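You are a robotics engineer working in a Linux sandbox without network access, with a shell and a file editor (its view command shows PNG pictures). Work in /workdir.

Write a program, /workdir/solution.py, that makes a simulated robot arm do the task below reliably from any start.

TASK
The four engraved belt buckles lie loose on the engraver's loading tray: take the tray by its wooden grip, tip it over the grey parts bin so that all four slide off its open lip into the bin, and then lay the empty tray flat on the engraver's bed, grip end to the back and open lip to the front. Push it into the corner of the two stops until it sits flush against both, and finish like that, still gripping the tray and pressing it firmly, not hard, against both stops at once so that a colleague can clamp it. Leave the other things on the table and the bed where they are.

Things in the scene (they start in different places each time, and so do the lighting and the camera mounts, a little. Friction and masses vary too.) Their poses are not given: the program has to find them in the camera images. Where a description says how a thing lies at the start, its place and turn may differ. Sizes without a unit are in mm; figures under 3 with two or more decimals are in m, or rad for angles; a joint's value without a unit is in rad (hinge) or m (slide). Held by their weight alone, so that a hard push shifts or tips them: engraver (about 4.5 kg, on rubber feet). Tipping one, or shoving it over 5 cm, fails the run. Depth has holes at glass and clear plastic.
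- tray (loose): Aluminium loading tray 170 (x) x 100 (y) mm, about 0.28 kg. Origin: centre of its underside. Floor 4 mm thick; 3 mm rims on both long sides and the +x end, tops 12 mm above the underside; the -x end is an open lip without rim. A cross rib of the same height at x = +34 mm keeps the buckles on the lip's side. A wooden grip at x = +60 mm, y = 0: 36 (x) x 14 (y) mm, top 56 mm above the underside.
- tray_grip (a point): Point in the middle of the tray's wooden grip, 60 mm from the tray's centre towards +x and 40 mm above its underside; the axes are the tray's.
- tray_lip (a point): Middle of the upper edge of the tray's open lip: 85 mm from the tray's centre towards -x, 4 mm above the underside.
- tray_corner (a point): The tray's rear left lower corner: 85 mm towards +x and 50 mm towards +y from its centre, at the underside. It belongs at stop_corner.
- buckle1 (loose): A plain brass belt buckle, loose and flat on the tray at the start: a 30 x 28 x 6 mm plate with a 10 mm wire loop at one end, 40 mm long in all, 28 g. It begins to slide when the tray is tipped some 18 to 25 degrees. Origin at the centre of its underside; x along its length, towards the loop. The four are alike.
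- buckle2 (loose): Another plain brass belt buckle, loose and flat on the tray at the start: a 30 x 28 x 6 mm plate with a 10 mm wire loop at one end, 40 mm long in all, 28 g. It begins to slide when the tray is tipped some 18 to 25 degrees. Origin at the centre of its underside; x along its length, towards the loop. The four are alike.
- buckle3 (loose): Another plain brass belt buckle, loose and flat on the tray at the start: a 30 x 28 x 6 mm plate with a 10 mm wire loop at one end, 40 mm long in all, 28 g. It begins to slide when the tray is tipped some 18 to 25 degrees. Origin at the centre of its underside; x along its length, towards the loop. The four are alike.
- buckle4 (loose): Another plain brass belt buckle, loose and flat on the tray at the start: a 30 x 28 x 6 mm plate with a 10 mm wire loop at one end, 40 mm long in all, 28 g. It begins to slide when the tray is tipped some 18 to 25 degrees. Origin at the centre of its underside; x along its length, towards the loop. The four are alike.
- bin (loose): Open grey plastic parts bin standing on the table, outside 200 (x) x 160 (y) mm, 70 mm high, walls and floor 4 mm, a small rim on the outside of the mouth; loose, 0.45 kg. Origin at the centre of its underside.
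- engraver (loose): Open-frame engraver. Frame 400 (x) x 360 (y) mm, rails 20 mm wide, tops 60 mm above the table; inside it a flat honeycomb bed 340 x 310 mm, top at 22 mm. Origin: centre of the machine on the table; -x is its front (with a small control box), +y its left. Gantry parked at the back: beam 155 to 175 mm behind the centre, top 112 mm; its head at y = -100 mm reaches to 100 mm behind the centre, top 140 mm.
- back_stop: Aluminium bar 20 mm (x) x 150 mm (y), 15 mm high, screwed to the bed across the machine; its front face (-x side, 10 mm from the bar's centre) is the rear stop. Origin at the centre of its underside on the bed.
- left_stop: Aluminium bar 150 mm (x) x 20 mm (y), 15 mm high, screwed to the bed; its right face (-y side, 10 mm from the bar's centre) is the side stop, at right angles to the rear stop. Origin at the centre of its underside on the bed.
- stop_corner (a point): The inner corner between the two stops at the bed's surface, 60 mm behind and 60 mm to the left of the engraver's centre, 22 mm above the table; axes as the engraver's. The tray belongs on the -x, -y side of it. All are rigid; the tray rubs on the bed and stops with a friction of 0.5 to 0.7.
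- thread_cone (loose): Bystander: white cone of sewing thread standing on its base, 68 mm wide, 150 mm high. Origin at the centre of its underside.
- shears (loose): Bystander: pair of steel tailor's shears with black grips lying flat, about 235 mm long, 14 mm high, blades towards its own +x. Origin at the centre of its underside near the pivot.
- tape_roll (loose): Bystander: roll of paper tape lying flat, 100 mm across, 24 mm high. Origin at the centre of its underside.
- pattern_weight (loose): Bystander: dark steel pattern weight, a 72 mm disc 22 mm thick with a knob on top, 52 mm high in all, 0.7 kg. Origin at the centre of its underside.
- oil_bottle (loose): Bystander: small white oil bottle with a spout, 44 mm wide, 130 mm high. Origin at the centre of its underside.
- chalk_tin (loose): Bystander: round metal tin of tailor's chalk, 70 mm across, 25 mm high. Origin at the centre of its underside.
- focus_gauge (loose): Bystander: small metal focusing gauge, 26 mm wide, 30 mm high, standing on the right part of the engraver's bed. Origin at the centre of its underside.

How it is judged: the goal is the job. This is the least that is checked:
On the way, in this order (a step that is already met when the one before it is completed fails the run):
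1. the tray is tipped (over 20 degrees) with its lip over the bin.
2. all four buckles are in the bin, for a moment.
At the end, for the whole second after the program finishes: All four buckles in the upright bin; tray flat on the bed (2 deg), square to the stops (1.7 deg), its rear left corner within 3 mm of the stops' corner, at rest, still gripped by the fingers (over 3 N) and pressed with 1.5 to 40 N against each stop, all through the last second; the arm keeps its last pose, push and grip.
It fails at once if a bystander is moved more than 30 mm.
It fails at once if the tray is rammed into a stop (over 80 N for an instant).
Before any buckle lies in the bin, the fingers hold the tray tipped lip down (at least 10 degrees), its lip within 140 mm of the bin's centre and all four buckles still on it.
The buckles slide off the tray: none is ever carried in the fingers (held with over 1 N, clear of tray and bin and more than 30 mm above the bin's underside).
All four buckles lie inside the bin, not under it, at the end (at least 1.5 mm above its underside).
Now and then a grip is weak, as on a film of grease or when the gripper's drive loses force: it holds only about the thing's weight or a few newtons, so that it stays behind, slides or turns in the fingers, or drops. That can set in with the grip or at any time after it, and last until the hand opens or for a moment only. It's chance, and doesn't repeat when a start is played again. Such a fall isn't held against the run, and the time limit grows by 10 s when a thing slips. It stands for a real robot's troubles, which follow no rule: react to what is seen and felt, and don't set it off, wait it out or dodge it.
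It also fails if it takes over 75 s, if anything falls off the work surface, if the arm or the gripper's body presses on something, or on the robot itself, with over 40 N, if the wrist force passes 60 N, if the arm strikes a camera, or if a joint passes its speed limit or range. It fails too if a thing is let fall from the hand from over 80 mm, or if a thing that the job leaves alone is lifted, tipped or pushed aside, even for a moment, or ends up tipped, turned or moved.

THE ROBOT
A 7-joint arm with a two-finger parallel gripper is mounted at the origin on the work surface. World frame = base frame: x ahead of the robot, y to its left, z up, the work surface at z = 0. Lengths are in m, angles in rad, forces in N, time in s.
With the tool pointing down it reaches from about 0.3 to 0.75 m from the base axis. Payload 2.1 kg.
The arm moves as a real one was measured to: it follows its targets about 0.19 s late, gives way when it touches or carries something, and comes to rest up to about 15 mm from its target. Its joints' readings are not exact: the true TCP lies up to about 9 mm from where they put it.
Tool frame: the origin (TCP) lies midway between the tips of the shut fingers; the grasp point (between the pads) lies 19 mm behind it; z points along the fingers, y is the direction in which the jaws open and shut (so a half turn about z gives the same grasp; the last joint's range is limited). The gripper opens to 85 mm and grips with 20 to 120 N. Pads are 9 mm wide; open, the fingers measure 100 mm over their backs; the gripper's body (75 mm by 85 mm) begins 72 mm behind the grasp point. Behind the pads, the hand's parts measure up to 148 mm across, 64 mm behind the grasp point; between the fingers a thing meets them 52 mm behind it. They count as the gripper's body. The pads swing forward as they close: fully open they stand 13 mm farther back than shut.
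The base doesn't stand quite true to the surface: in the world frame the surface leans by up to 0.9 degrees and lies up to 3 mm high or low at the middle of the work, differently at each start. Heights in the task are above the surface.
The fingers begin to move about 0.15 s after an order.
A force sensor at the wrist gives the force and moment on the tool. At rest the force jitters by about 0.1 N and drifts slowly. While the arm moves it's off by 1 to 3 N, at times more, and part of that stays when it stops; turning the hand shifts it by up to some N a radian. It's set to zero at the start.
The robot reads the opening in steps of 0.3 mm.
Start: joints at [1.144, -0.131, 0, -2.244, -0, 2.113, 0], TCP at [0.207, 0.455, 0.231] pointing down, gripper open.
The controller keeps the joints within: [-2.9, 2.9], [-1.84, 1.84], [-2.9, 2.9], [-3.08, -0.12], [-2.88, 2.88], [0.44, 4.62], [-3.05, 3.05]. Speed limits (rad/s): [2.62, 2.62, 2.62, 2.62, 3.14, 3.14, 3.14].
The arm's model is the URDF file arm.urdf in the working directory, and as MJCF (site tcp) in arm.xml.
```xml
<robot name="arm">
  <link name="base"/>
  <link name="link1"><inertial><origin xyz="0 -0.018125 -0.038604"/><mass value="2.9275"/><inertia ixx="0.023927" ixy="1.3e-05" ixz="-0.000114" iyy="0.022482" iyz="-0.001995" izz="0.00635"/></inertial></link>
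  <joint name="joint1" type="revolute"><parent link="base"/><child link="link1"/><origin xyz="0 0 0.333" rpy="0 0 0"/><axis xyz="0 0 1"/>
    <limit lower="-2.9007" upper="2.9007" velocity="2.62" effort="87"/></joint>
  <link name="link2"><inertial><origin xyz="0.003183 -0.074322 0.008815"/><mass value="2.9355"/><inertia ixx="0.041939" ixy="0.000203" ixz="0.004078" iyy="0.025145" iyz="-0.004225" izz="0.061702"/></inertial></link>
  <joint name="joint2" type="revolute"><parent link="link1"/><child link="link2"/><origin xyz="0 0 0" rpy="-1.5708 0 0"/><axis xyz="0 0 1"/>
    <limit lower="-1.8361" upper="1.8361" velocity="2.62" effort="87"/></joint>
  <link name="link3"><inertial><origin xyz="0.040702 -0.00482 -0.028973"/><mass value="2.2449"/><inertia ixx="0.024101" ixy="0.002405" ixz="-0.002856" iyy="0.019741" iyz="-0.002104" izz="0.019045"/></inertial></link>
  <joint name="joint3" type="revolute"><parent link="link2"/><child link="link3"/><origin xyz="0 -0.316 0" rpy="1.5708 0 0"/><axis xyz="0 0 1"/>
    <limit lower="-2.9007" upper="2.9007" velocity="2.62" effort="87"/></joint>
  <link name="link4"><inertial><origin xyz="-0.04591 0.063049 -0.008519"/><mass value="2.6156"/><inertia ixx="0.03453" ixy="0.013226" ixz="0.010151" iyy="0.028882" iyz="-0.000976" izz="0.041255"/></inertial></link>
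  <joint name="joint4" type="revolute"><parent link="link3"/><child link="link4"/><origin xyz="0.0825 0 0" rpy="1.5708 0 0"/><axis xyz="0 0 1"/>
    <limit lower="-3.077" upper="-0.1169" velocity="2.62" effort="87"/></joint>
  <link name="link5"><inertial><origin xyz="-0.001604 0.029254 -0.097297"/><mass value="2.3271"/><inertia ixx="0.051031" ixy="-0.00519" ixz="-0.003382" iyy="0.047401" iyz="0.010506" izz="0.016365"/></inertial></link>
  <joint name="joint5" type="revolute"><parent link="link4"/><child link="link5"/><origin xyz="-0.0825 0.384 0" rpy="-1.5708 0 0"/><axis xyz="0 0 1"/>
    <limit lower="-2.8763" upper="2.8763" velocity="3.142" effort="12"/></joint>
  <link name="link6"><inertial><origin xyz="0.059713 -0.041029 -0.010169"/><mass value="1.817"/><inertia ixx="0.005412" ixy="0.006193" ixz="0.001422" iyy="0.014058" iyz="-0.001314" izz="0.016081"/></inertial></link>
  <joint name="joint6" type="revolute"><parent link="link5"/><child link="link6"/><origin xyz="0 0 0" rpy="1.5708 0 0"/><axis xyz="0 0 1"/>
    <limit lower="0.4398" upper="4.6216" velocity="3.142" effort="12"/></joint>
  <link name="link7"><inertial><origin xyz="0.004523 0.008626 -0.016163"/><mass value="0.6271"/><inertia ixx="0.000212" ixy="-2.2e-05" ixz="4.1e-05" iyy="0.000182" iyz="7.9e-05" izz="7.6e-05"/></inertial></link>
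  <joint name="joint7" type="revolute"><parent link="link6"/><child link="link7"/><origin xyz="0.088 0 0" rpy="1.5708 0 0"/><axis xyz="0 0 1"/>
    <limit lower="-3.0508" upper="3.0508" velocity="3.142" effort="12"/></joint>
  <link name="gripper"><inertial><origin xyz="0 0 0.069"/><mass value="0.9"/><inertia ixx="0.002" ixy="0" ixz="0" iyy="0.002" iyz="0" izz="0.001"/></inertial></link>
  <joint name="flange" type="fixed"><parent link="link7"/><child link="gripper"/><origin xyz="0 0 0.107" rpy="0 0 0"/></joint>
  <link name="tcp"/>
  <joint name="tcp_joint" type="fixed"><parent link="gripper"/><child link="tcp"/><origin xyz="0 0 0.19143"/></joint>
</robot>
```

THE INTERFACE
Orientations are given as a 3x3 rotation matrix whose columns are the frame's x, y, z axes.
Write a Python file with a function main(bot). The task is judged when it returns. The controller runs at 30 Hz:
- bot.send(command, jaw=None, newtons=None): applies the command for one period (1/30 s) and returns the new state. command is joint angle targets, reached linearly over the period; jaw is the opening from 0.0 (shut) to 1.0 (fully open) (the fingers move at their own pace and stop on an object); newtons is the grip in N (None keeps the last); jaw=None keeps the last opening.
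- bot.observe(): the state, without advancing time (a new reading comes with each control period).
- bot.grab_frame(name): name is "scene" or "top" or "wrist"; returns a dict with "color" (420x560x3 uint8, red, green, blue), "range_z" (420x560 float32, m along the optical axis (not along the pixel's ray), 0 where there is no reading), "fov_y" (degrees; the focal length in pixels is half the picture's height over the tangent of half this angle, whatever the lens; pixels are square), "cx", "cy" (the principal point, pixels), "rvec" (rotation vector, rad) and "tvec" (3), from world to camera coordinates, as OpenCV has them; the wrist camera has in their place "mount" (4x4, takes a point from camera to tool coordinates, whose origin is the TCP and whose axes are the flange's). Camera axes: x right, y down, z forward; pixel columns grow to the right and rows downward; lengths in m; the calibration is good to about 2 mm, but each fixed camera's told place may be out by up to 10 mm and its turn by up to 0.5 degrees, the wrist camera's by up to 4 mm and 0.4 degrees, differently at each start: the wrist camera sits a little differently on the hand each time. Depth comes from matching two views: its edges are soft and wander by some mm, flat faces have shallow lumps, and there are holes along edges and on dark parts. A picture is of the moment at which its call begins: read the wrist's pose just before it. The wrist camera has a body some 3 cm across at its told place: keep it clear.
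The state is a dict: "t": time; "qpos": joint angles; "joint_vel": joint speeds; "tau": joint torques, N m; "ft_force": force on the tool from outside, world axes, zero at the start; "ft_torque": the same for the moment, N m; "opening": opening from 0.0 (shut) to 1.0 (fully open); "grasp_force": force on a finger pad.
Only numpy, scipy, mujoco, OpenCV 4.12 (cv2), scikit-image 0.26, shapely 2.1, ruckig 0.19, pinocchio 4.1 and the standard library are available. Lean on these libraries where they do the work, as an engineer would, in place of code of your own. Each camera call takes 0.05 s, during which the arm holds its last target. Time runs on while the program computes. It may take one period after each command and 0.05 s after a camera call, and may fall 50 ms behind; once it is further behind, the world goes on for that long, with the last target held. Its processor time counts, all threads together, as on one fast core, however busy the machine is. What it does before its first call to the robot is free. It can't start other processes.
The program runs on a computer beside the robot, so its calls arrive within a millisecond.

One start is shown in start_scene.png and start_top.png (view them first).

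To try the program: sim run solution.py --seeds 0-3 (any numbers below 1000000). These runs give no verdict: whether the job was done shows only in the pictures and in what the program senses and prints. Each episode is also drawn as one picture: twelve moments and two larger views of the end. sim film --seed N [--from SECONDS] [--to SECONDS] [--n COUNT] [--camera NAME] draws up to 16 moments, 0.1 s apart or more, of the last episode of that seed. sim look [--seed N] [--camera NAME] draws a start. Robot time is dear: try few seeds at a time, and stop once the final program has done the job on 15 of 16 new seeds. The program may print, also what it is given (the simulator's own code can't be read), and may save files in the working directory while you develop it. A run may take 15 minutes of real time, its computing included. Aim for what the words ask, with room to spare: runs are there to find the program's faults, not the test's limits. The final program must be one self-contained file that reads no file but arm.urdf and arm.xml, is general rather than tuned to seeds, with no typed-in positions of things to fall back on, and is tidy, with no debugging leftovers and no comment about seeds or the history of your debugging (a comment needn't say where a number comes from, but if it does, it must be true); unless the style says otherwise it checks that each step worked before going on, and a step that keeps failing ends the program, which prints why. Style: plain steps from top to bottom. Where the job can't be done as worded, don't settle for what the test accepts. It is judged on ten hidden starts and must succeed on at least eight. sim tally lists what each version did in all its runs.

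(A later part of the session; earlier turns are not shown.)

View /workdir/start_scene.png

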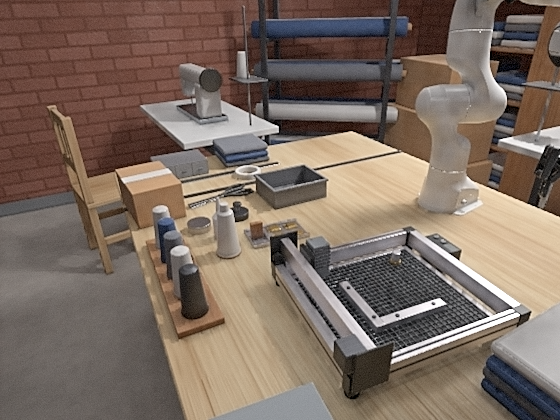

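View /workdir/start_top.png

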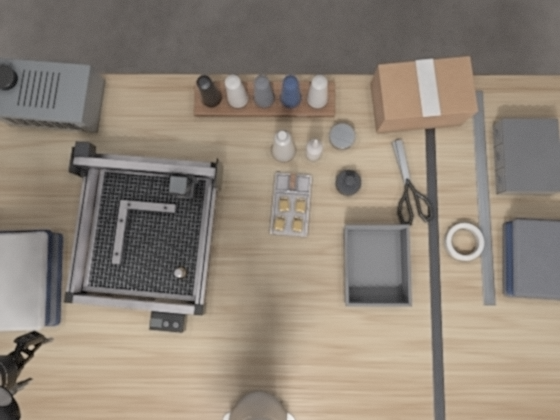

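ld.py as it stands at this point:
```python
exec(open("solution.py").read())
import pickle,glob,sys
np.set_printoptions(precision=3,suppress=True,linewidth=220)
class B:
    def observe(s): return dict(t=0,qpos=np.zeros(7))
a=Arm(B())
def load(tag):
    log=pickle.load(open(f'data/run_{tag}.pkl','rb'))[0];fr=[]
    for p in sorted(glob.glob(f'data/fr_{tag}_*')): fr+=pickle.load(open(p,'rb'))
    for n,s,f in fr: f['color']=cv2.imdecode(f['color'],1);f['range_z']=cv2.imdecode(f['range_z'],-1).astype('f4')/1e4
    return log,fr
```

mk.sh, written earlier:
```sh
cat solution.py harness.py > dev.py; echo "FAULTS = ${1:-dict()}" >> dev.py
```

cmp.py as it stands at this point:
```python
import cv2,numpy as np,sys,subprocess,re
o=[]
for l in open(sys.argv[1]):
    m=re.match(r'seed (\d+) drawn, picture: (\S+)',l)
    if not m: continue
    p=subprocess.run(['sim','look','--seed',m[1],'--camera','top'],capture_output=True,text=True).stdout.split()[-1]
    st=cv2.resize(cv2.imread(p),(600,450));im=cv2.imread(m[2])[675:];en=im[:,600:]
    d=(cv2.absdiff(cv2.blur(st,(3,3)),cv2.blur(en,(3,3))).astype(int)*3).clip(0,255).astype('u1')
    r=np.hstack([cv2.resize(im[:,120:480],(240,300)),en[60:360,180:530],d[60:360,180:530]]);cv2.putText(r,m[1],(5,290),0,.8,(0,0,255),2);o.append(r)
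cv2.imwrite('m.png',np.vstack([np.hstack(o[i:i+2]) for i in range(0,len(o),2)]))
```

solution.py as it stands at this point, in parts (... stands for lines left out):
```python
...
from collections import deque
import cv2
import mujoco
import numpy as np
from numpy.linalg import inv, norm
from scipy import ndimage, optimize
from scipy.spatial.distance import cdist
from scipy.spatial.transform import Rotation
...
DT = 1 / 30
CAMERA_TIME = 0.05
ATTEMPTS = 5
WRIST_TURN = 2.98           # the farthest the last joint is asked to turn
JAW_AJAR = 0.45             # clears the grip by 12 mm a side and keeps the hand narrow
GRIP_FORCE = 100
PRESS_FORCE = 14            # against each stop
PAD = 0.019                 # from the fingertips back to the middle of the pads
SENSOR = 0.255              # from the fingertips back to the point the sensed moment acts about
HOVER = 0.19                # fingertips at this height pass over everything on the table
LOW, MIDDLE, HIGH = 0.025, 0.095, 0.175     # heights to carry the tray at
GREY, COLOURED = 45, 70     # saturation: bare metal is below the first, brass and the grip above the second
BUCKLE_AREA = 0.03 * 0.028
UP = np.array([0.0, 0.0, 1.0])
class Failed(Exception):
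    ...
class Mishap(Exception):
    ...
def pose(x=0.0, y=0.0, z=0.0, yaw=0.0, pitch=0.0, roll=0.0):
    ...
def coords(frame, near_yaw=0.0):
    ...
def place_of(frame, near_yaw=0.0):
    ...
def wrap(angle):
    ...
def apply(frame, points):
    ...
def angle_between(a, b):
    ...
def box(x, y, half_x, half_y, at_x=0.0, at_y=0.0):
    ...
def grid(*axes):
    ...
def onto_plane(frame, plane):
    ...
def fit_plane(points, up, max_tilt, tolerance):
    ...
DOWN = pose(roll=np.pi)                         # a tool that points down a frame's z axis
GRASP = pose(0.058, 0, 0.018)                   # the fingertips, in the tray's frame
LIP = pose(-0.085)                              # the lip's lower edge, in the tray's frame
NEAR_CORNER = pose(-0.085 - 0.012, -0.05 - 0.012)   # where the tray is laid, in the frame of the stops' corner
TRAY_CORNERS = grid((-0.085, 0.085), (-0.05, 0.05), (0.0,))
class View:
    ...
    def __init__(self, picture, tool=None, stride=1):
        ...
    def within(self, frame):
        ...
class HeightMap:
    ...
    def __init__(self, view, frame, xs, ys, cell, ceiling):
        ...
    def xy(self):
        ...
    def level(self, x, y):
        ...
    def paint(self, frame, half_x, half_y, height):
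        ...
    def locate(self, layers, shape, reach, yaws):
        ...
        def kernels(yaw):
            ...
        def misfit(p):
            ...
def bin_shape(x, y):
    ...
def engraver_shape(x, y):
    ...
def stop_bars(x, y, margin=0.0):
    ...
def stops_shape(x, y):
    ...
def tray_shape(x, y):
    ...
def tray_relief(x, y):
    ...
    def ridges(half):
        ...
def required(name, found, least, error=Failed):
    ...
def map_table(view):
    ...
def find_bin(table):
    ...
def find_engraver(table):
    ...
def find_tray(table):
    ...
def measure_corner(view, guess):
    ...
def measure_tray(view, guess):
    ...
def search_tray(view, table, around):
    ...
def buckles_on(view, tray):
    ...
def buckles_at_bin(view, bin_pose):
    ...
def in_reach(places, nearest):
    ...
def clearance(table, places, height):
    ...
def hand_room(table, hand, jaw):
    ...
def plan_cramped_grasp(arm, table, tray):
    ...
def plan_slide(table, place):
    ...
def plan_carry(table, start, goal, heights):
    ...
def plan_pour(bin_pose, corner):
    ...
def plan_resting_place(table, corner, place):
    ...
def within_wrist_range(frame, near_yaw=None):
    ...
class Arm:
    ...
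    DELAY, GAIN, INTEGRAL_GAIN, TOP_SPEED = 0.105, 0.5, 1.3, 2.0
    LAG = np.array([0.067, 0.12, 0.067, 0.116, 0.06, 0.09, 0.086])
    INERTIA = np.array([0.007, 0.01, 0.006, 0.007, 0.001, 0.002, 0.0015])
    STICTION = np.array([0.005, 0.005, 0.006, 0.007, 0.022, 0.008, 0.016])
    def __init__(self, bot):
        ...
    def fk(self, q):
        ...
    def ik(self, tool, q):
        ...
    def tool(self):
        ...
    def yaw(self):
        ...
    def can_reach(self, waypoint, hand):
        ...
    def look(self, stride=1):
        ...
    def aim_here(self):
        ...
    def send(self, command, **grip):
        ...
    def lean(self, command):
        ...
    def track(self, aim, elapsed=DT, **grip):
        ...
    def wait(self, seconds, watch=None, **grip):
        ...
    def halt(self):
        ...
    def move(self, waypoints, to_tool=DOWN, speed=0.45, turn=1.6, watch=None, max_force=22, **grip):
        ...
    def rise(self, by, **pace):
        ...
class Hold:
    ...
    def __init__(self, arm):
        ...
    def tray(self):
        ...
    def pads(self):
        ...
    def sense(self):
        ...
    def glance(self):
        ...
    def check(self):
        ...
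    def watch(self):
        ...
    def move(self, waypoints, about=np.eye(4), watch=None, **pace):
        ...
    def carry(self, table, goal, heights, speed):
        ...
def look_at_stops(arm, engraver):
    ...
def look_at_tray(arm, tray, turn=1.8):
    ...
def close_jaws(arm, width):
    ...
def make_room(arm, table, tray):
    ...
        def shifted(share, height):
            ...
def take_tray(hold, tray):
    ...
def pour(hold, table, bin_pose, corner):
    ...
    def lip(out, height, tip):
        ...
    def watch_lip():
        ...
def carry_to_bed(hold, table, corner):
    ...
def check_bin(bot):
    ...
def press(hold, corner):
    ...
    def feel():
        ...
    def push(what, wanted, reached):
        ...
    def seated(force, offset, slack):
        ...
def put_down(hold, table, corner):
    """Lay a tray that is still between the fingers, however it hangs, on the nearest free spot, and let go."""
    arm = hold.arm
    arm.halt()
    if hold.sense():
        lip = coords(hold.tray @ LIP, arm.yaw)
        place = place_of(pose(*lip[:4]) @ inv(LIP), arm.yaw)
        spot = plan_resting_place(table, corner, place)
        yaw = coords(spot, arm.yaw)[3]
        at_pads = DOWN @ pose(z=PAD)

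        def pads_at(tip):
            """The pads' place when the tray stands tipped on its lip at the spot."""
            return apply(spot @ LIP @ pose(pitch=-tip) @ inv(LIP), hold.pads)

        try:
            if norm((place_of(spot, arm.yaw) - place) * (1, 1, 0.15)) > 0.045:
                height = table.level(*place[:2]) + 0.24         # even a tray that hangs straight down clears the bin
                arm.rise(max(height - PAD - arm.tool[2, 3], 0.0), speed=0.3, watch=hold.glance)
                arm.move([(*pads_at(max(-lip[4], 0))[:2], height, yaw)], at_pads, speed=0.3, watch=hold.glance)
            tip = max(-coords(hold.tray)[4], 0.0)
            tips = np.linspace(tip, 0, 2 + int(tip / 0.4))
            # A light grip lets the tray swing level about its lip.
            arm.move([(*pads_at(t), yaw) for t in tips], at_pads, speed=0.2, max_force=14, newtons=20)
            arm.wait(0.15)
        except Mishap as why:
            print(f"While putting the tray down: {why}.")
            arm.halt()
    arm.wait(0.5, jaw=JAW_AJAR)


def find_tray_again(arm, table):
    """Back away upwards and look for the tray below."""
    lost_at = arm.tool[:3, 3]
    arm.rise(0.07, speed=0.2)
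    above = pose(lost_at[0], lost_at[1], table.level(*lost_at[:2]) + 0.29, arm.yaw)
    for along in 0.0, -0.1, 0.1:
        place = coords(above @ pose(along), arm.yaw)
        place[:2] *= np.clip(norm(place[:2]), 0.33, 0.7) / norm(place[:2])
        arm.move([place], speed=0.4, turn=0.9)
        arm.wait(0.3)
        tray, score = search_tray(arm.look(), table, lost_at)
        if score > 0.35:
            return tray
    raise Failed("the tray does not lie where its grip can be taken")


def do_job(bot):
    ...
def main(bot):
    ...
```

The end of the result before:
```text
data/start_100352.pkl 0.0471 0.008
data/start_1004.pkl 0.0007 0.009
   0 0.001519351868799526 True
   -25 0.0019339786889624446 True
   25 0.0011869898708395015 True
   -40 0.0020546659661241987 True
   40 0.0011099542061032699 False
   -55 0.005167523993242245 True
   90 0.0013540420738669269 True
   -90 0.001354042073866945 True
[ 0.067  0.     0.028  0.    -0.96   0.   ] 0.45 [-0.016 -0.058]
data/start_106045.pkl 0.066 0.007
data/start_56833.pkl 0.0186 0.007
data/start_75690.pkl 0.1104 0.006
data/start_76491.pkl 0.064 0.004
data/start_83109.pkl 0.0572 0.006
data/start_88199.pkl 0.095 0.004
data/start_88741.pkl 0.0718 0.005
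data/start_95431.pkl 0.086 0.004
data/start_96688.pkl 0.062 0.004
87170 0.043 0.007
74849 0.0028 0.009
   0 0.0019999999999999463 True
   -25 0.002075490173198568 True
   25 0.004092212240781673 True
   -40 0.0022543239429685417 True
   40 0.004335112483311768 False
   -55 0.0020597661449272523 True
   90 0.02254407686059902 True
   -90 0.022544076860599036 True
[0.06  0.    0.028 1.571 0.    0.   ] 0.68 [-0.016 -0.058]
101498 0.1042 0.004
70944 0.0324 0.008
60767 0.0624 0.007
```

```bash
cd /workdir; python - <<'E'
s=open('solution.py').read()
s=s.replace("""        arm.move([place], speed=0.4, turn=0.9)
        arm.wait(0.3)""","""        arm.move([place], speed=0.4, turn=0.9)
        arm.wait(0.45, jaw=1.0)""")
open('solution.py','w').write(s)
E
sh mk.sh; sim run dev.py --seeds 1004,28 | tee out.txt | grep -v required; sim film --seed 1004 --from 4 --to 19 --n 16
```

```text
seed 1004: ran (44.27 s, 1.33 s of it while the program computed)
  peaks (forces smoothed over 0.04 s; joint_speed as a share of its limit): {'wrist_N': 19.33, 'joint_speed': 0.68}
  printed:
    tag 119992 fault None
       3.7 measure_tray (array([ 0.621,  0.011,  0.006,  0.294, -0.033, -0.006]), np.float64(0.58))
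       3.7 buckles_on 4.16
    At 3.7 s the tray's grip is hemmed in; sliding the tray clear.
       15.9 measure_tray (array([ 0.621, -0.053,  0.006,  0.294, -0.028, -0.008]), np.float64(0.6))
       15.9 buckles_on 4.19
       17.2 measure_tray (array([ 0.618, -0.053,  0.005,  0.294, -0.029, -0.01 ]), np.float64(0.59))
       19.4 take_tray [ 0.061 -0.001  0.021  0.     0.     0.   ]
       19.4 plan_carry [[0.617, -0.052, 0.031, 0.294], [0.49, -0.094, 0.03, 1.583], [0.479, -0.135, 0.029, 1.683]]
       27.3 buckles_on 0.0
       28.5 pour [ 0.06  -0.002  0.023 -0.     0.064 -0.002]
       28.5 plan_carry [[0.489, -0.189, 0.099, 1.675], [0.461, -0.025, 0.1, 1.034], [0.47, 0.271, 0.102, -0.017]]
       32.6 carry_to_bed [ 0.06  -0.001  0.023 -0.     0.065 -0.001]
       32.6 buckles_at_bin [3.96 0.  ]
       42.1 press (array([14.1, 13. , -4.7]), array([-2.29,  0.17,  0.15, -0.83,  0.1 , -0.23]))
    Done: pressing with 14.1 N on the rear stop and 13.0 N on the side stop.
seed 28: ran (47.46 s, 0.91 s of it while the program computed)
  peaks (forces smoothed over 0.04 s; joint_speed as a share of its limit): {'wrist_N': 19.43, 'joint_speed': 0.67}
  printed:
    tag 74849 fault None
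       3.8 measure_tray (array([ 0.611, -0.016,  0.007, -0.021, -0.025, -0.009]), np.float64(0.56))
       3.8 buckles_on 4.39
    At 3.8 s the tray's grip is hemmed in; sliding the tray clear.
       18.3 measure_tray (array([ 0.598, -0.074,  0.007, -0.011, -0.022, -0.013]), np.float64(0.58))
       18.3 buckles_on 4.38
       19.6 measure_tray (array([ 0.597, -0.073,  0.006, -0.011, -0.022, -0.01 ]), np.float64(0.56))
       21.8 take_tray [ 0.058 -0.     0.021  0.    -0.001 -0.   ]
       21.8 plan_carry [[0.596, -0.071, 0.032, -0.008], [0.429, -0.077, 0.03, 1.55], [0.457, -0.109, 0.03, 1.713]]
       29.9 buckles_on 0.0
       31.2 pour [ 0.057 -0.     0.021 -0.     0.021 -0.003]
       31.2 plan_carry [[0.468, -0.162, 0.1, 1.708], [0.446, 0.163, 0.101, 0.276], [0.47, 0.254, 0.101, -0.115]]
       35.6 carry_to_bed [ 0.057 -0.     0.021 -0.     0.021 -0.002]
       35.6 buckles_at_bin [4.04 0.  ]
       45.8 press (array([14.2, 13.3, -4.9]), array([-1.85,  1.94, -0.37, -0.11,  0.12, -0.23]))
    Done: pressing with 14.2 N on the rear stop and 13.3 N on the side stop.
seed 28 drawn, picture: /workdir/pics/film_47_28.png
seed 1004 drawn, picture: /workdir/pics/film_47_1004.png
2 run
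picture: /workdir/pics/part_4_1004.png
```

View /workdir/pics/part_4_1004.png

```bash
cd /workdir; cat > t15.py <<'E'
from ld import *
o=[]
for tag in (119992,74849):
    log,fr=load(tag);t=[f['color'] for n,s,f in fr if n=='top']
    d=(cv2.absdiff(cv2.blur(t[0],(3,3)),cv2.blur(t[-1],(3,3))).astype(int)*3).clip(0,255).astype('u1');o.append(np.hstack([t[-1],d])[...,::-1])
    print(tag,[(round(s['t'],1),s['ft_force'].round(0).tolist()) for q,s in log if 4<s['t']<18][::14])
cv2.imwrite('m.png',np.vstack(o))
E
python t15.py
```

View /workdir/m.png

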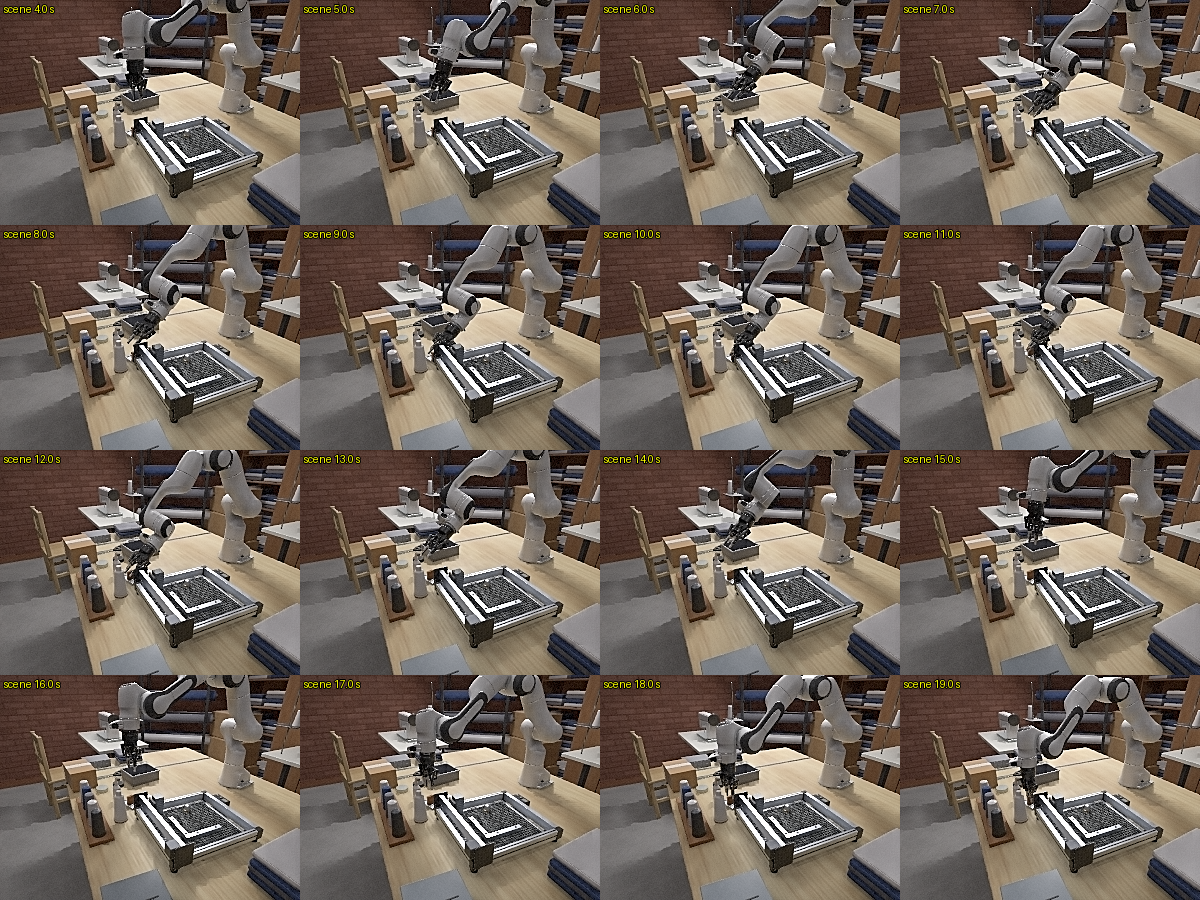

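```text
119992 [(4.0, [-0.0, -0.0, 0.0]), (4.5, [0.0, -0.0, -0.0]), (5.0, [-0.0, -1.0, 0.0]), (5.4, [-0.0, -1.0, 0.0]), (5.9, [-1.0, -0.0, 1.0]), (6.4, [0.0, 0.0, 0.0]), (6.8, [0.0, -0.0, 0.0]), (7.3, [-0.0, -0.0, -0.0]), (7.8, [-0.0, -0.0, -0.0]), (8.2, [-1.0, -0.0, 1.0]), (8.7, [-0.0, -1.0, 0.0]), (9.2, [-0.0, -0.0, 0.0]), (9.6, [-4.0, -0.0, 5.0]), (10.1, [-3.0, -0.0, 3.0]), (10.6, [1.0, 2.0, -0.0]), (11.0, [-0.0, -0.0, -3.0]), (11.5, [-1.0, -1.0, -2.0]), (12.0, [-0.0, 0.0, 0.0]), (12.4, [-1.0, 0.0, -1.0]), (12.9, [1.0, 0.0, -1.0]), (13.4, [-0.0, -0.0, 1.0]), (13.8, [-0.0, -0.0, -0.0]), (14.3, [-0.0, 0.0, -1.0]), (14.8, [-1.0, -1.0, -1.0]), (15.2, [1.0, -0.0, 0.0]), (15.7, [-0.0, -0.0, 0.0]), (16.2, [-1.0, -0.0, 1.0]), (16.7, [0.0, -1.0, -1.0]), (17.1, [-0.0, -0.0, -0.0]), (17.7, [0.0, -0.0, 0.0])]
74849 [(4.0, [-0.0, 0.0, -0.0]), (4.5, [-1.0, 0.0, 0.0]), (5.0, [-0.0, 1.0, 0.0]), (5.4, [-0.0, 0.0, 0.0]), (5.9, [-0.0, -0.0, -0.0]), (6.4, [-0.0, -0.0, -0.0]), (6.8, [1.0, -0.0, -0.0]), (7.3, [-0.0, 0.0, 0.0]), (7.8, [0.0, -0.0, 1.0]), (8.2, [-0.0, 1.0, -0.0]), (8.7, [-0.0, -0.0, -0.0]), (9.2, [0.0, 0.0, 1.0]), (9.6, [0.0, 0.0, -0.0]), (10.1, [0.0, 0.0, 0.0]), (10.6, [0.0, 0.0, 0.0]), (11.0, [-1.0, 0.0, 3.0]), (11.5, [-1.0, 0.0, 3.0]), (12.0, [0.0, 3.0, 2.0]), (12.4, [1.0, 1.0, 1.0]), (12.9, [1.0, 1.0, 4.0]), (13.4, [0.0, 0.0, 0.0]), (13.8, [-0.0, -1.0, -0.0]), (14.3, [1.0, 1.0, 1.0]), (14.8, [0.0, -0.0, 0.0]), (15.2, [0.0, 0.0, 0.0]), (15.7, [0.0, -0.0, 0.0]), (16.2, [-1.0, -0.0, 0.0]), (16.6, [-1.0, -1.0, 0.0]), (17.1, [-0.0, 0.0, 0.0]), (17.6, [0.0, -0.0, -0.0])]
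```

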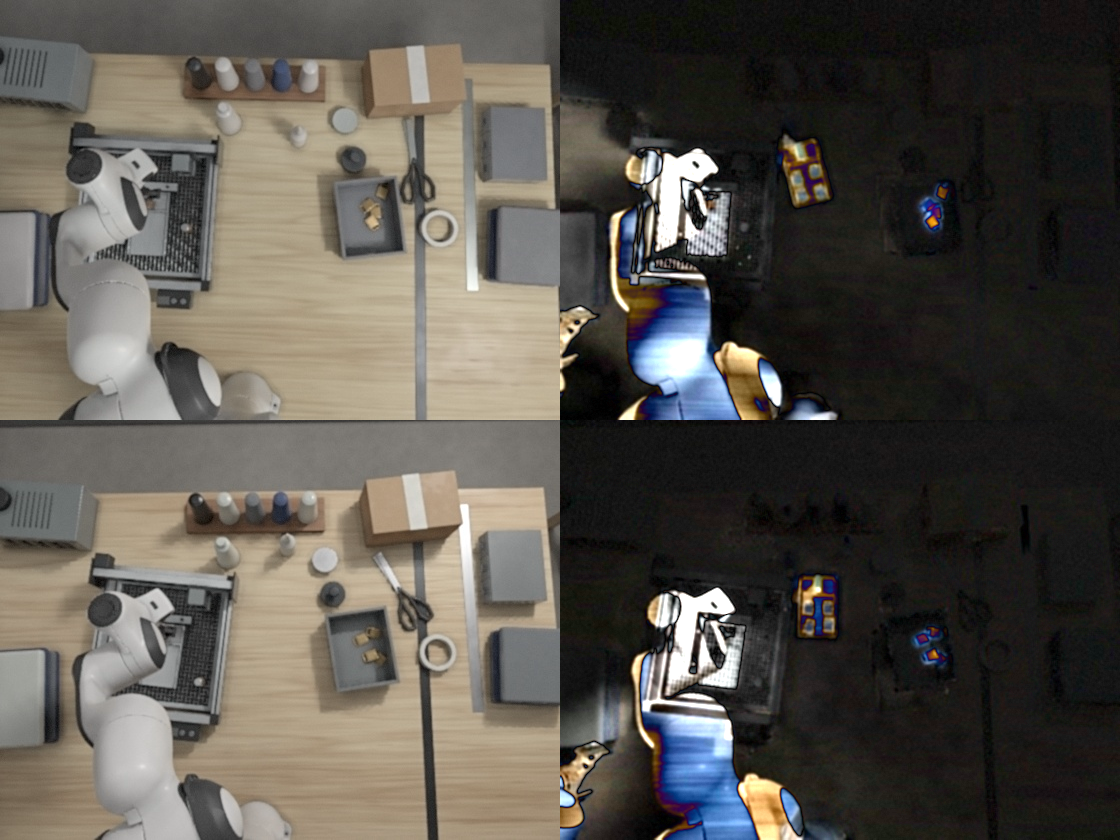

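```bash
cd /workdir; python - <<'E'
s=open('solution.py').read()
a="""            arm.halt()
    arm.wait(0.5, jaw=JAW_AJAR)"""
assert a in s
s=s.replace(a,"""            arm.halt()
    slack = 0.25 if arm.state["grasp_force"] > 1 else 0.0
    arm.wait(0.5, jaw=max(JAW_AJAR, arm.state["opening"] + slack))""")
open('solution.py','w').write(s)
E
awk 'length>120' solution.py; sim run solution.py --seeds 2000-2007 | tee out1.txt | grep -v -e drawn -e printed; sim film --seed 2000 --n 2 --camera top; python -c "
import cv2,glob;print(cv2.imread(glob.glob('pics/part_*_2000.png')[0]).shape)"
```

```text
seed 2000: ran (34.46 s, 0.68 s of it while the program computed)
  peaks (forces smoothed over 0.04 s; joint_speed as a share of its limit): {'wrist_N': 22.14, 'joint_speed': 0.57}
    Done: pressing with 13.8 N on the rear stop and 13.6 N on the side stop.
seed 2001: ran (31.29 s, 0.59 s of it while the program computed)
  peaks (forces smoothed over 0.04 s; joint_speed as a share of its limit): {'wrist_N': 18.82, 'joint_speed': 0.67}
    Done: pressing with 13.5 N on the rear stop and 12.9 N on the side stop.
seed 2002: ran (43.09 s, 1.36 s of it while the program computed)
  peaks (forces smoothed over 0.04 s; joint_speed as a share of its limit): {'wrist_N': 18.92, 'joint_speed': 0.65}
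    At 10.4 s the tray has turned 6 degrees and slid 3 mm.
    Done: pressing with 13.7 N on the rear stop and 13.2 N on the side stop.
seed 2003: ran (32.07 s, 0.51 s of it while the program computed)
  peaks (forces smoothed over 0.04 s; joint_speed as a share of its limit): {'wrist_N': 23.12, 'joint_speed': 0.64}
    Done: pressing with 13.9 N on the rear stop and 13.5 N on the side stop.
seed 2004: ran (30.82 s, 0.24 s of it while the program computed)
  peaks (forces smoothed over 0.04 s; joint_speed as a share of its limit): {'wrist_N': 19.56, 'joint_speed': 0.68}
    Done: pressing with 13.1 N on the rear stop and 14.4 N on the side stop.
seed 2005: ran (32.84 s, 0.61 s of it while the program computed)
  peaks (forces smoothed over 0.04 s; joint_speed as a share of its limit): {'wrist_N': 21.69, 'joint_speed': 0.66}
    Done: pressing with 14.1 N on the rear stop and 13.6 N on the side stop.
seed 2006: ran (31.91 s, 0.36 s of it while the program computed)
  peaks (forces smoothed over 0.04 s; joint_speed as a share of its limit): {'wrist_N': 19.38, 'joint_speed': 0.66}
    Done: pressing with 13.3 N on the rear stop and 14.0 N on the side stop.
seed 2007: ran (34.83 s, 0.38 s of it while the program computed)
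  peaks (forces smoothed over 0.04 s; joint_speed as a share of its limit): {'wrist_N': 20.45, 'joint_speed': 0.66}
    Done: pressing with 13.6 N on the rear stop and 13.4 N on the side stop.
8 run
picture: /workdir/pics/part_5_2000.png
(450, 1200, 3)
```

```bash
cd /workdir; cat > cmp.py <<'E'
import cv2,numpy as np,sys,subprocess,re
o=[]
for l in open(sys.argv[1]):
    m=re.match(r'seed (\d+) drawn, picture: (\S+)',l)
    if not m: continue
    p=subprocess.run(['sim','film','--seed',m[1],'--n','2','--camera','top'],capture_output=True,text=True).stdout.split()[-1]
    f=cv2.imread(p);st,en=f[:,:600],f[:,600:];im=cv2.imread(m[2])[675:]
    d=(cv2.absdiff(cv2.blur(st,(3,3)),cv2.blur(en,(3,3))).astype(int)*3).clip(0,255).astype('u1')
    r=np.hstack([cv2.resize(im[:,140:500],(240,300)),en[70:370,200:500],d[70:370,100:520]]);cv2.putText(r,m[1],(5,290),0,.8,(0,0,255),2);o.append(r)
cv2.imwrite('m.png',np.vstack([np.hstack(o[i:i+2]) for i in range(0,len(o),2)]))
E
python cmp.py out1.txt
```

View /workdir/m.png

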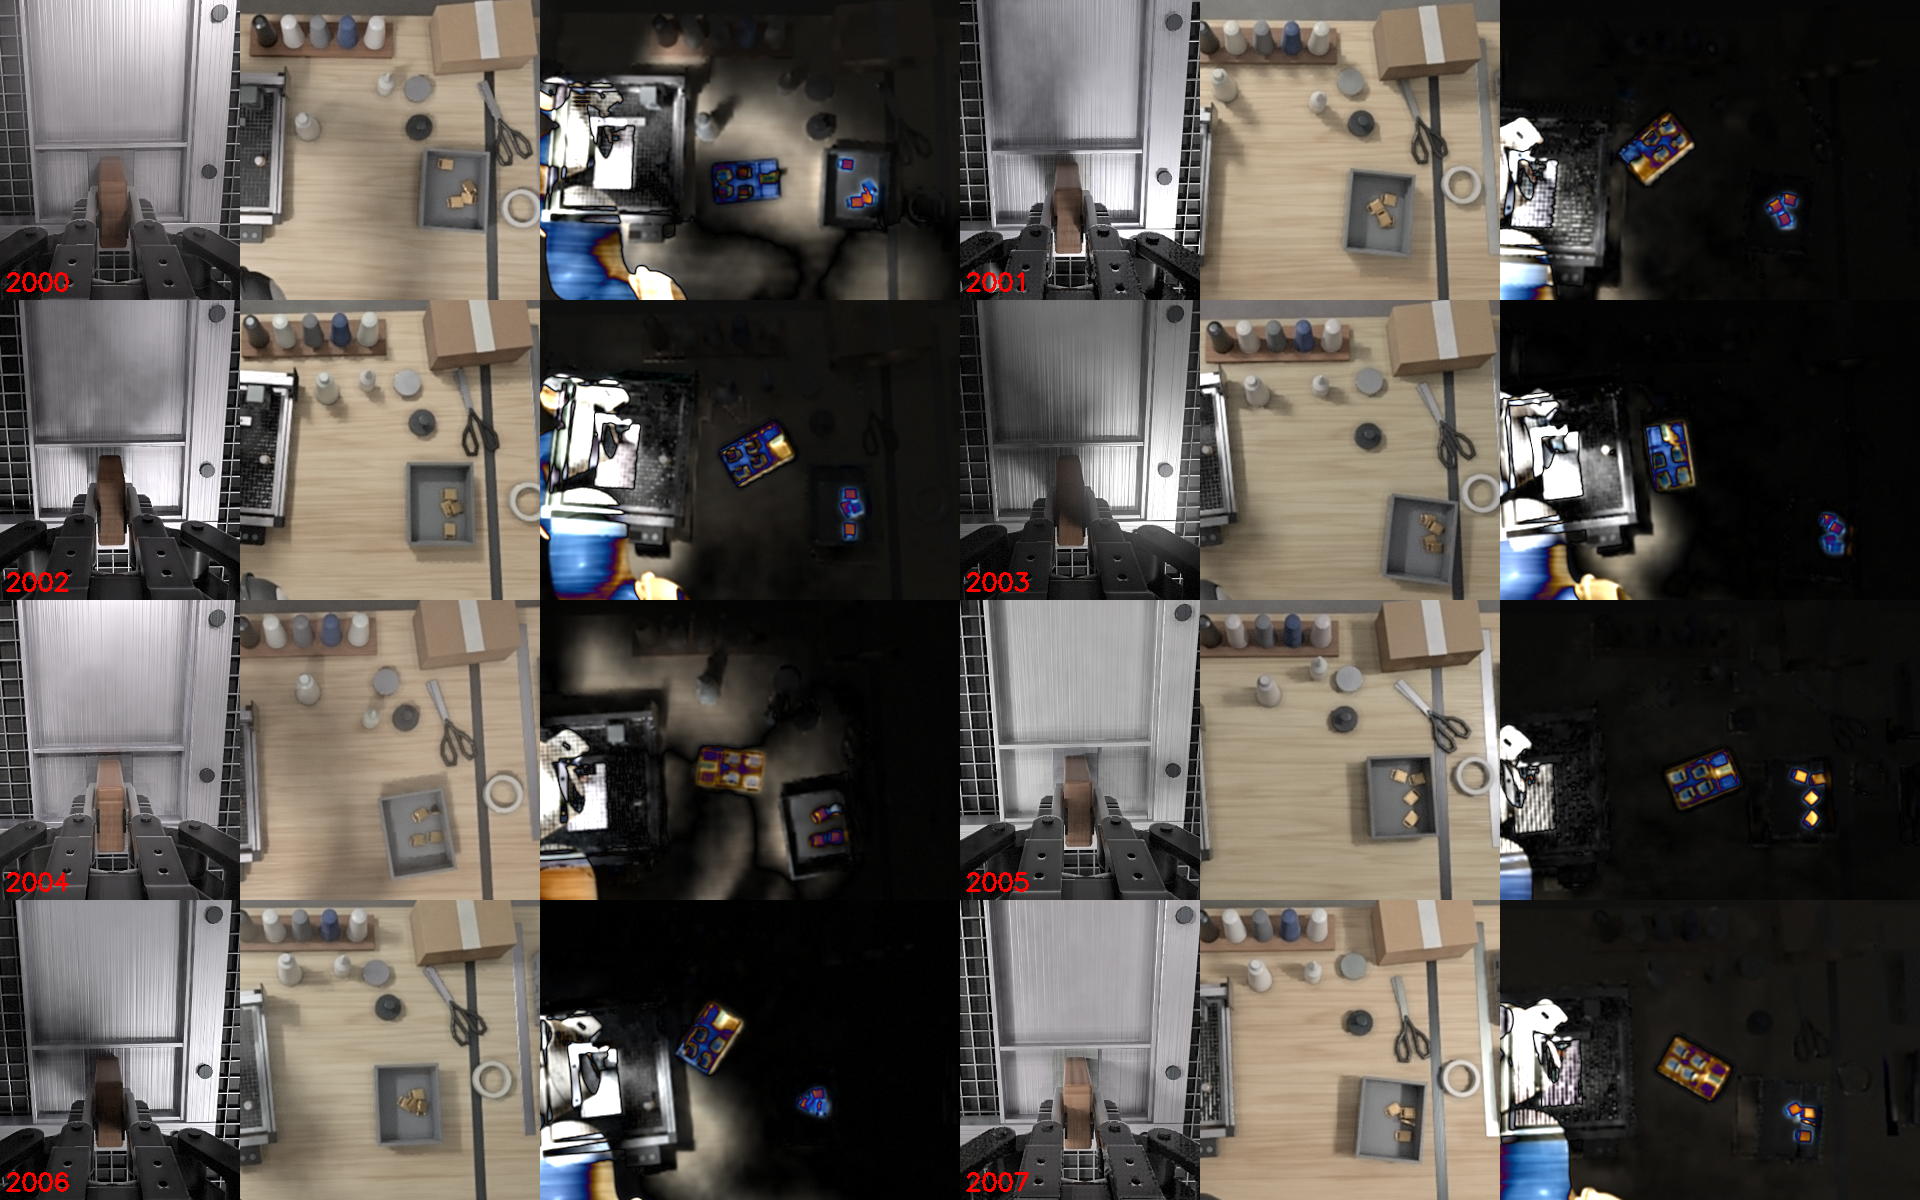

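```bash
cd /workdir; sim run solution.py --seeds 2008-2015 | tee out2.txt | grep -v -e drawn -e printed; python cmp.py out2.txt
```

View /workdir/m.png

```text
seed 2008: ran (31.45 s, 0.6 s of it while the program computed)
  peaks (forces smoothed over 0.04 s; joint_speed as a share of its limit): {'wrist_N': 19.14, 'joint_speed': 0.68}
    Done: pressing with 13.4 N on the rear stop and 13.6 N on the side stop.
seed 2009: ran (30.99 s, 0.71 s of it while the program computed)
  peaks (forces smoothed over 0.04 s; joint_speed as a share of its limit): {'wrist_N': 19.01, 'joint_speed': 0.66}
    Done: pressing with 13.4 N on the rear stop and 13.2 N on the side stop.
seed 2010: ran (43.72 s, 0.9 s of it while the program computed)
  peaks (forces smoothed over 0.04 s; joint_speed as a share of its limit): {'wrist_N': 19.29, 'joint_speed': 0.69}
    At 16.8 s the tray has turned 6 degrees and slid 3 mm.
    Done: pressing with 14.1 N on the rear stop and 13.1 N on the side stop.
seed 2011: ran (36.68 s, 0.59 s of it while the program computed)
  peaks (forces smoothed over 0.04 s; joint_speed as a share of its limit): {'wrist_N': 21.87, 'joint_speed': 0.66}
    Done: pressing with 13.7 N on the rear stop and 13.7 N on the side stop.
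seed 2012: ran (32.73 s, 0.25 s of it while the program computed)
  peaks (forces smoothed over 0.04 s; joint_speed as a share of its limit): {'wrist_N': 19.33, 'joint_speed': 0.69}
    Done: pressing with 14.1 N on the rear stop and 13.0 N on the side stop.
seed 2013: ran (32.48 s, 0.33 s of it while the program computed)
  peaks (forces smoothed over 0.04 s; joint_speed as a share of its limit): {'wrist_N': 22.59, 'joint_speed': 0.65}
    Done: pressing with 14.3 N on the rear stop and 13.1 N on the side stop.
seed 2014: ran (32.28 s, 0.43 s of it while the program computed)
  peaks (forces smoothed over 0.04 s; joint_speed as a share of its limit): {'wrist_N': 20.59, 'joint_speed': 0.67}
    Done: pressing with 13.5 N on the rear stop and 13.1 N on the side stop.
seed 2015: ran (31.02 s, 0.57 s of it while the program computed)
  peaks (forces smoothed over 0.04 s; joint_speed as a share of its limit): {'wrist_N': 19.11, 'joint_speed': 0.69}
    Done: pressing with 14.0 N on the rear stop and 13.0 N on the side stop.
8 run
```

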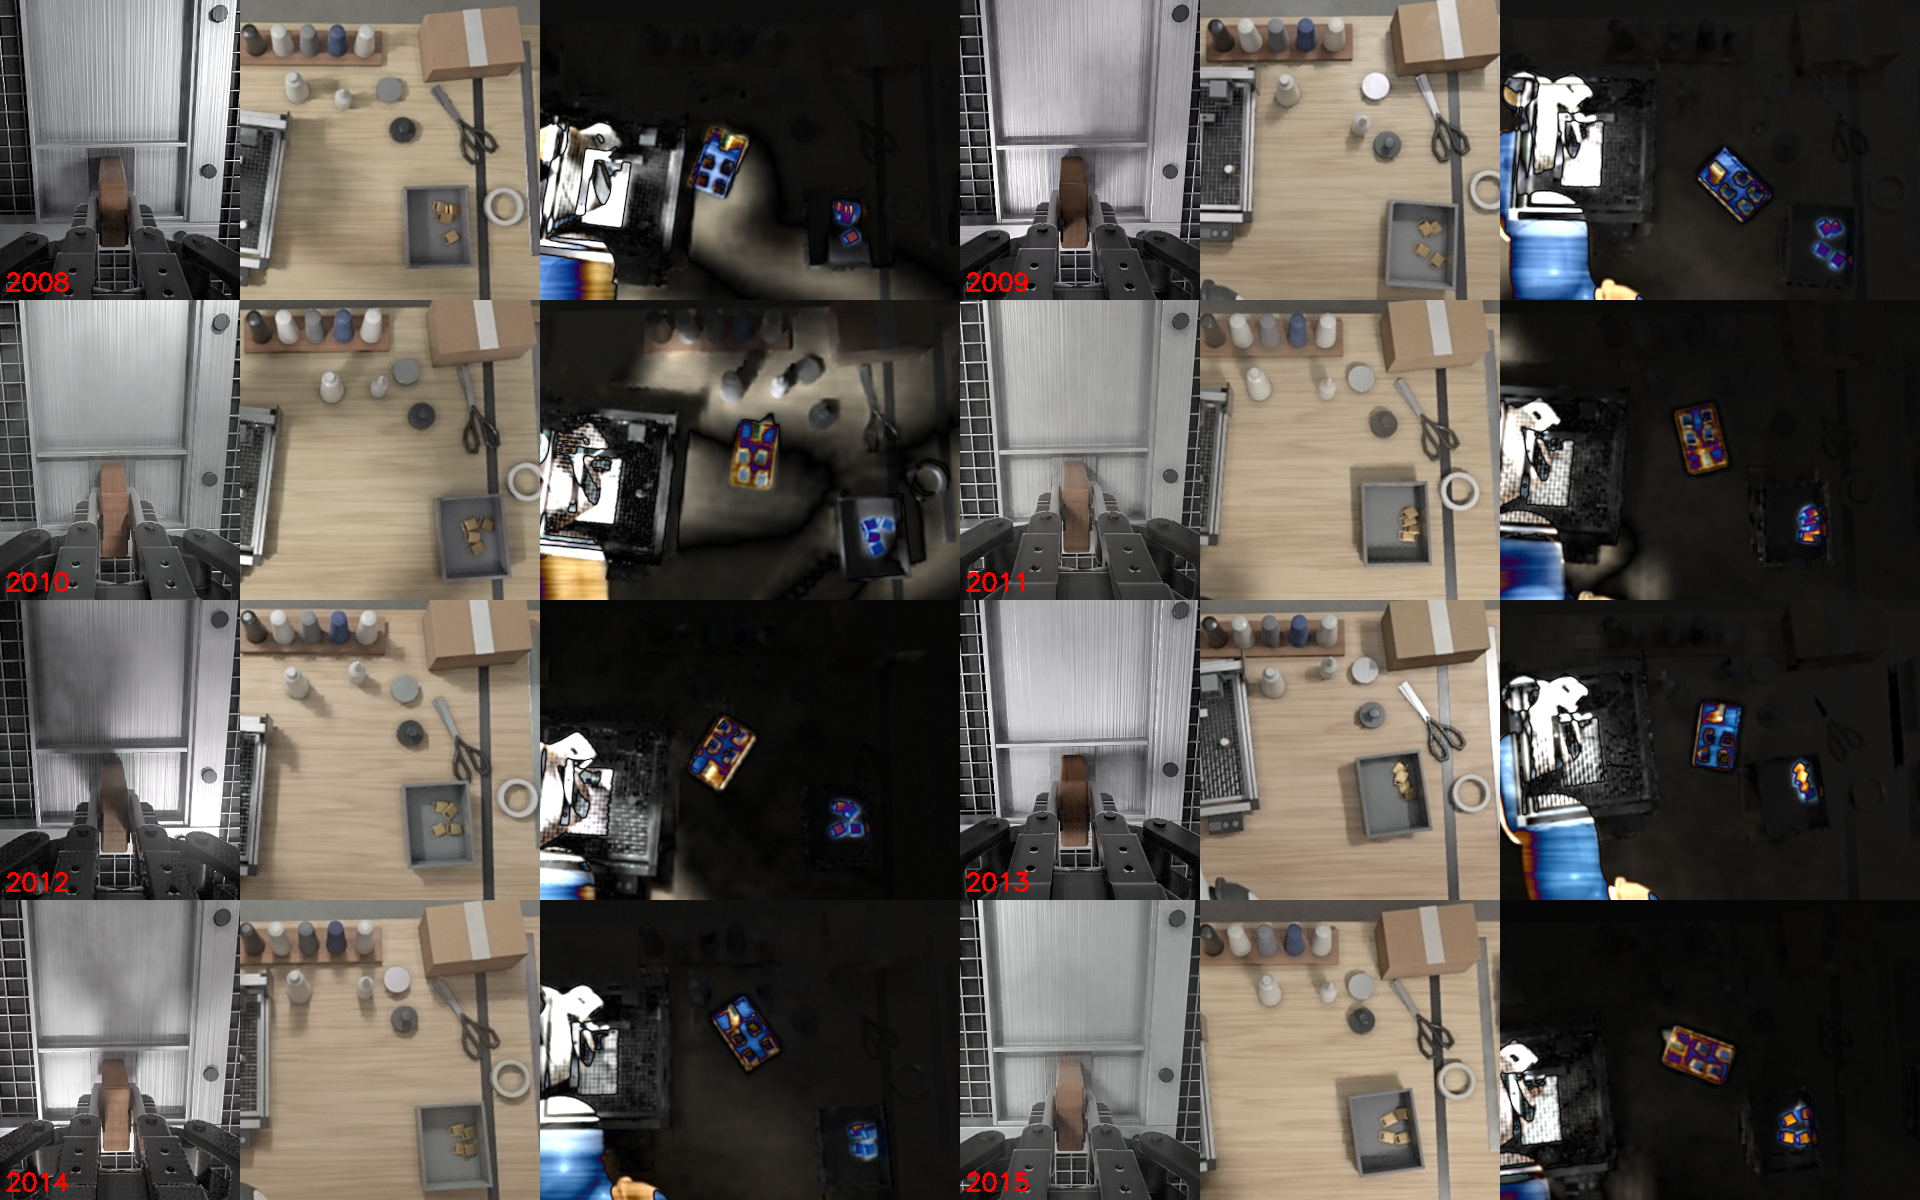

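```bash
cd /workdir; sim tally | tail -40; grep -n -i -E "seed|debug|pickle|open\(" solution.py; grep -n "#" solution.py | grep -v -e "-----"; mkdir -p /tmp/scratch; for f in *; do case $f in solution.py|arm.urdf|arm.xml|start_*.png|pics) ;; *) mv $f /tmp/scratch/;; esac; done; ls; wc -l solution.py
```

```text
versions 1-4: 13 runs
version 5, dev.py: 1 runs, on seeds 0; peak wrist force 20 N, highest fall 31 mm, largest shift of a thing to be left alone 0 mm
version 6, dev.py: 1 runs, on seeds 2; peak wrist force 17 N, highest fall 24 mm, largest shift of a thing to be left alone 0 mm
version 7, dev.py: 4 runs, on seeds 3-6; peak wrist force 22 N, highest fall 37 mm, largest shift of a thing to be left alone 0 mm
version 8, dev.py: 2 runs, on seeds 7-8; peak wrist force 20 N, highest fall 35 mm, largest shift of a thing to be left alone 0 mm
version 9, dev.py: 4 runs, on seeds 0-2,9; peak wrist force 20 N, highest fall 36 mm, largest shift of a thing to be left alone 0 mm
version 10, dev.py: 4 runs, on seeds 3-6; peak wrist force 22 N, highest fall 49 mm, largest shift of a thing to be left alone 0 mm
version 11, dev.py: 6 runs, on seeds 3,21,28,37,48,56; peak wrist force 21 N, highest fall 38 mm, largest shift of a thing to be left alone 0 mm
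version 12, dev.py: 1 runs, on seeds 56; peak wrist force 19 N, highest fall 37 mm, largest shift of a thing to be left alone 0 mm
version 13, solution.py: 8 runs, on seeds 1000-1007; peak wrist force 21 N, highest fall 36 mm, largest shift of a thing to be left alone 0 mm
version 14, cap.py: 1 runs, on seeds 1004; peak wrist force 0 N, highest fall 0 mm, largest shift of a thing to be left alone 0 mm
version 15, dev.py: 2 runs, on seeds 28,1004; peak wrist force 19 N, highest fall 36 mm, largest shift of a thing to be left alone 0 mm
version 16, solution.py as it stands: 16 runs, on seeds 2000-2015; peak wrist force 23 N, highest fall 34 mm, largest shift of a thing to be left alone 0 mm
22:WRIST_TURN = 2.98           # the farthest the last joint is asked to turn
23:JAW_AJAR = 0.45             # clears the grip by 12 mm a side and keeps the hand narrow
25:PRESS_FORCE = 14            # against each stop
26:PAD = 0.019                 # from the fingertips back to the middle of the pads
27:SENSOR = 0.255              # from the fingertips back to the point the sensed moment acts about
28:HOVER = 0.19                # fingertips at this height pass over everything on the table
29:LOW, MIDDLE, HIGH = 0.025, 0.095, 0.175     # heights to carry the tray at
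30:GREY, COLOURED = 45, 70     # saturation: bare metal is below the first, brass and the grip above the second
113:DOWN = pose(roll=np.pi)                         # a tool that points down a frame's z axis
114:GRASP = pose(0.058, 0, 0.018)                   # the fingertips, in the tray's frame
115:LIP = pose(-0.085)                              # the lip's lower edge, in the tray's frame
116:NEAR_CORNER = pose(-0.085 - 0.012, -0.05 - 0.012)   # where the tray is laid, in the frame of the stops' corner
292:    # The camera sees into the honeycomb, so the bed's height is taken from the stops' tops.
381:              (0, 0.08, 0.02, 0.062 + spread), (0, 0.105, 0.02, 0.06),      # fingers and knuckles
382:              (0, 0.091, 0.038, 0.043), (0, 0.15, 0.038, 0.043), (-0.071, 0.155, 0.02, 0.02)]       # body and camera
599:        self.to_tool = self.taken = GRASP @ DOWN        # the tool in the tray's frame: now, and when gripped
751:    # The loaded tray stays low and goes over the wall lip first, so that a slip does not spill it.
793:    middle = pose(0.01, 0, 0.005)           # where the pushes on the bed and the stops cross, in the tray's frame
815:            # A sideways push bends the wrist back, which would tip the tray onto its corner.
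858:                height = table.level(*place[:2]) + 0.24         # even a tray that hangs straight down clears the bin
863:            # A light grip lets the tray swing level about its lip.
892:    # Find everything from above, then measure the stops and the tray from near.
898:    # The tray, seen by both cameras, ties the top camera's map to the arm.
arm.urdf
arm.xml
pics
solution.py
start_scene.png
start_top.png
928 solution.py
```

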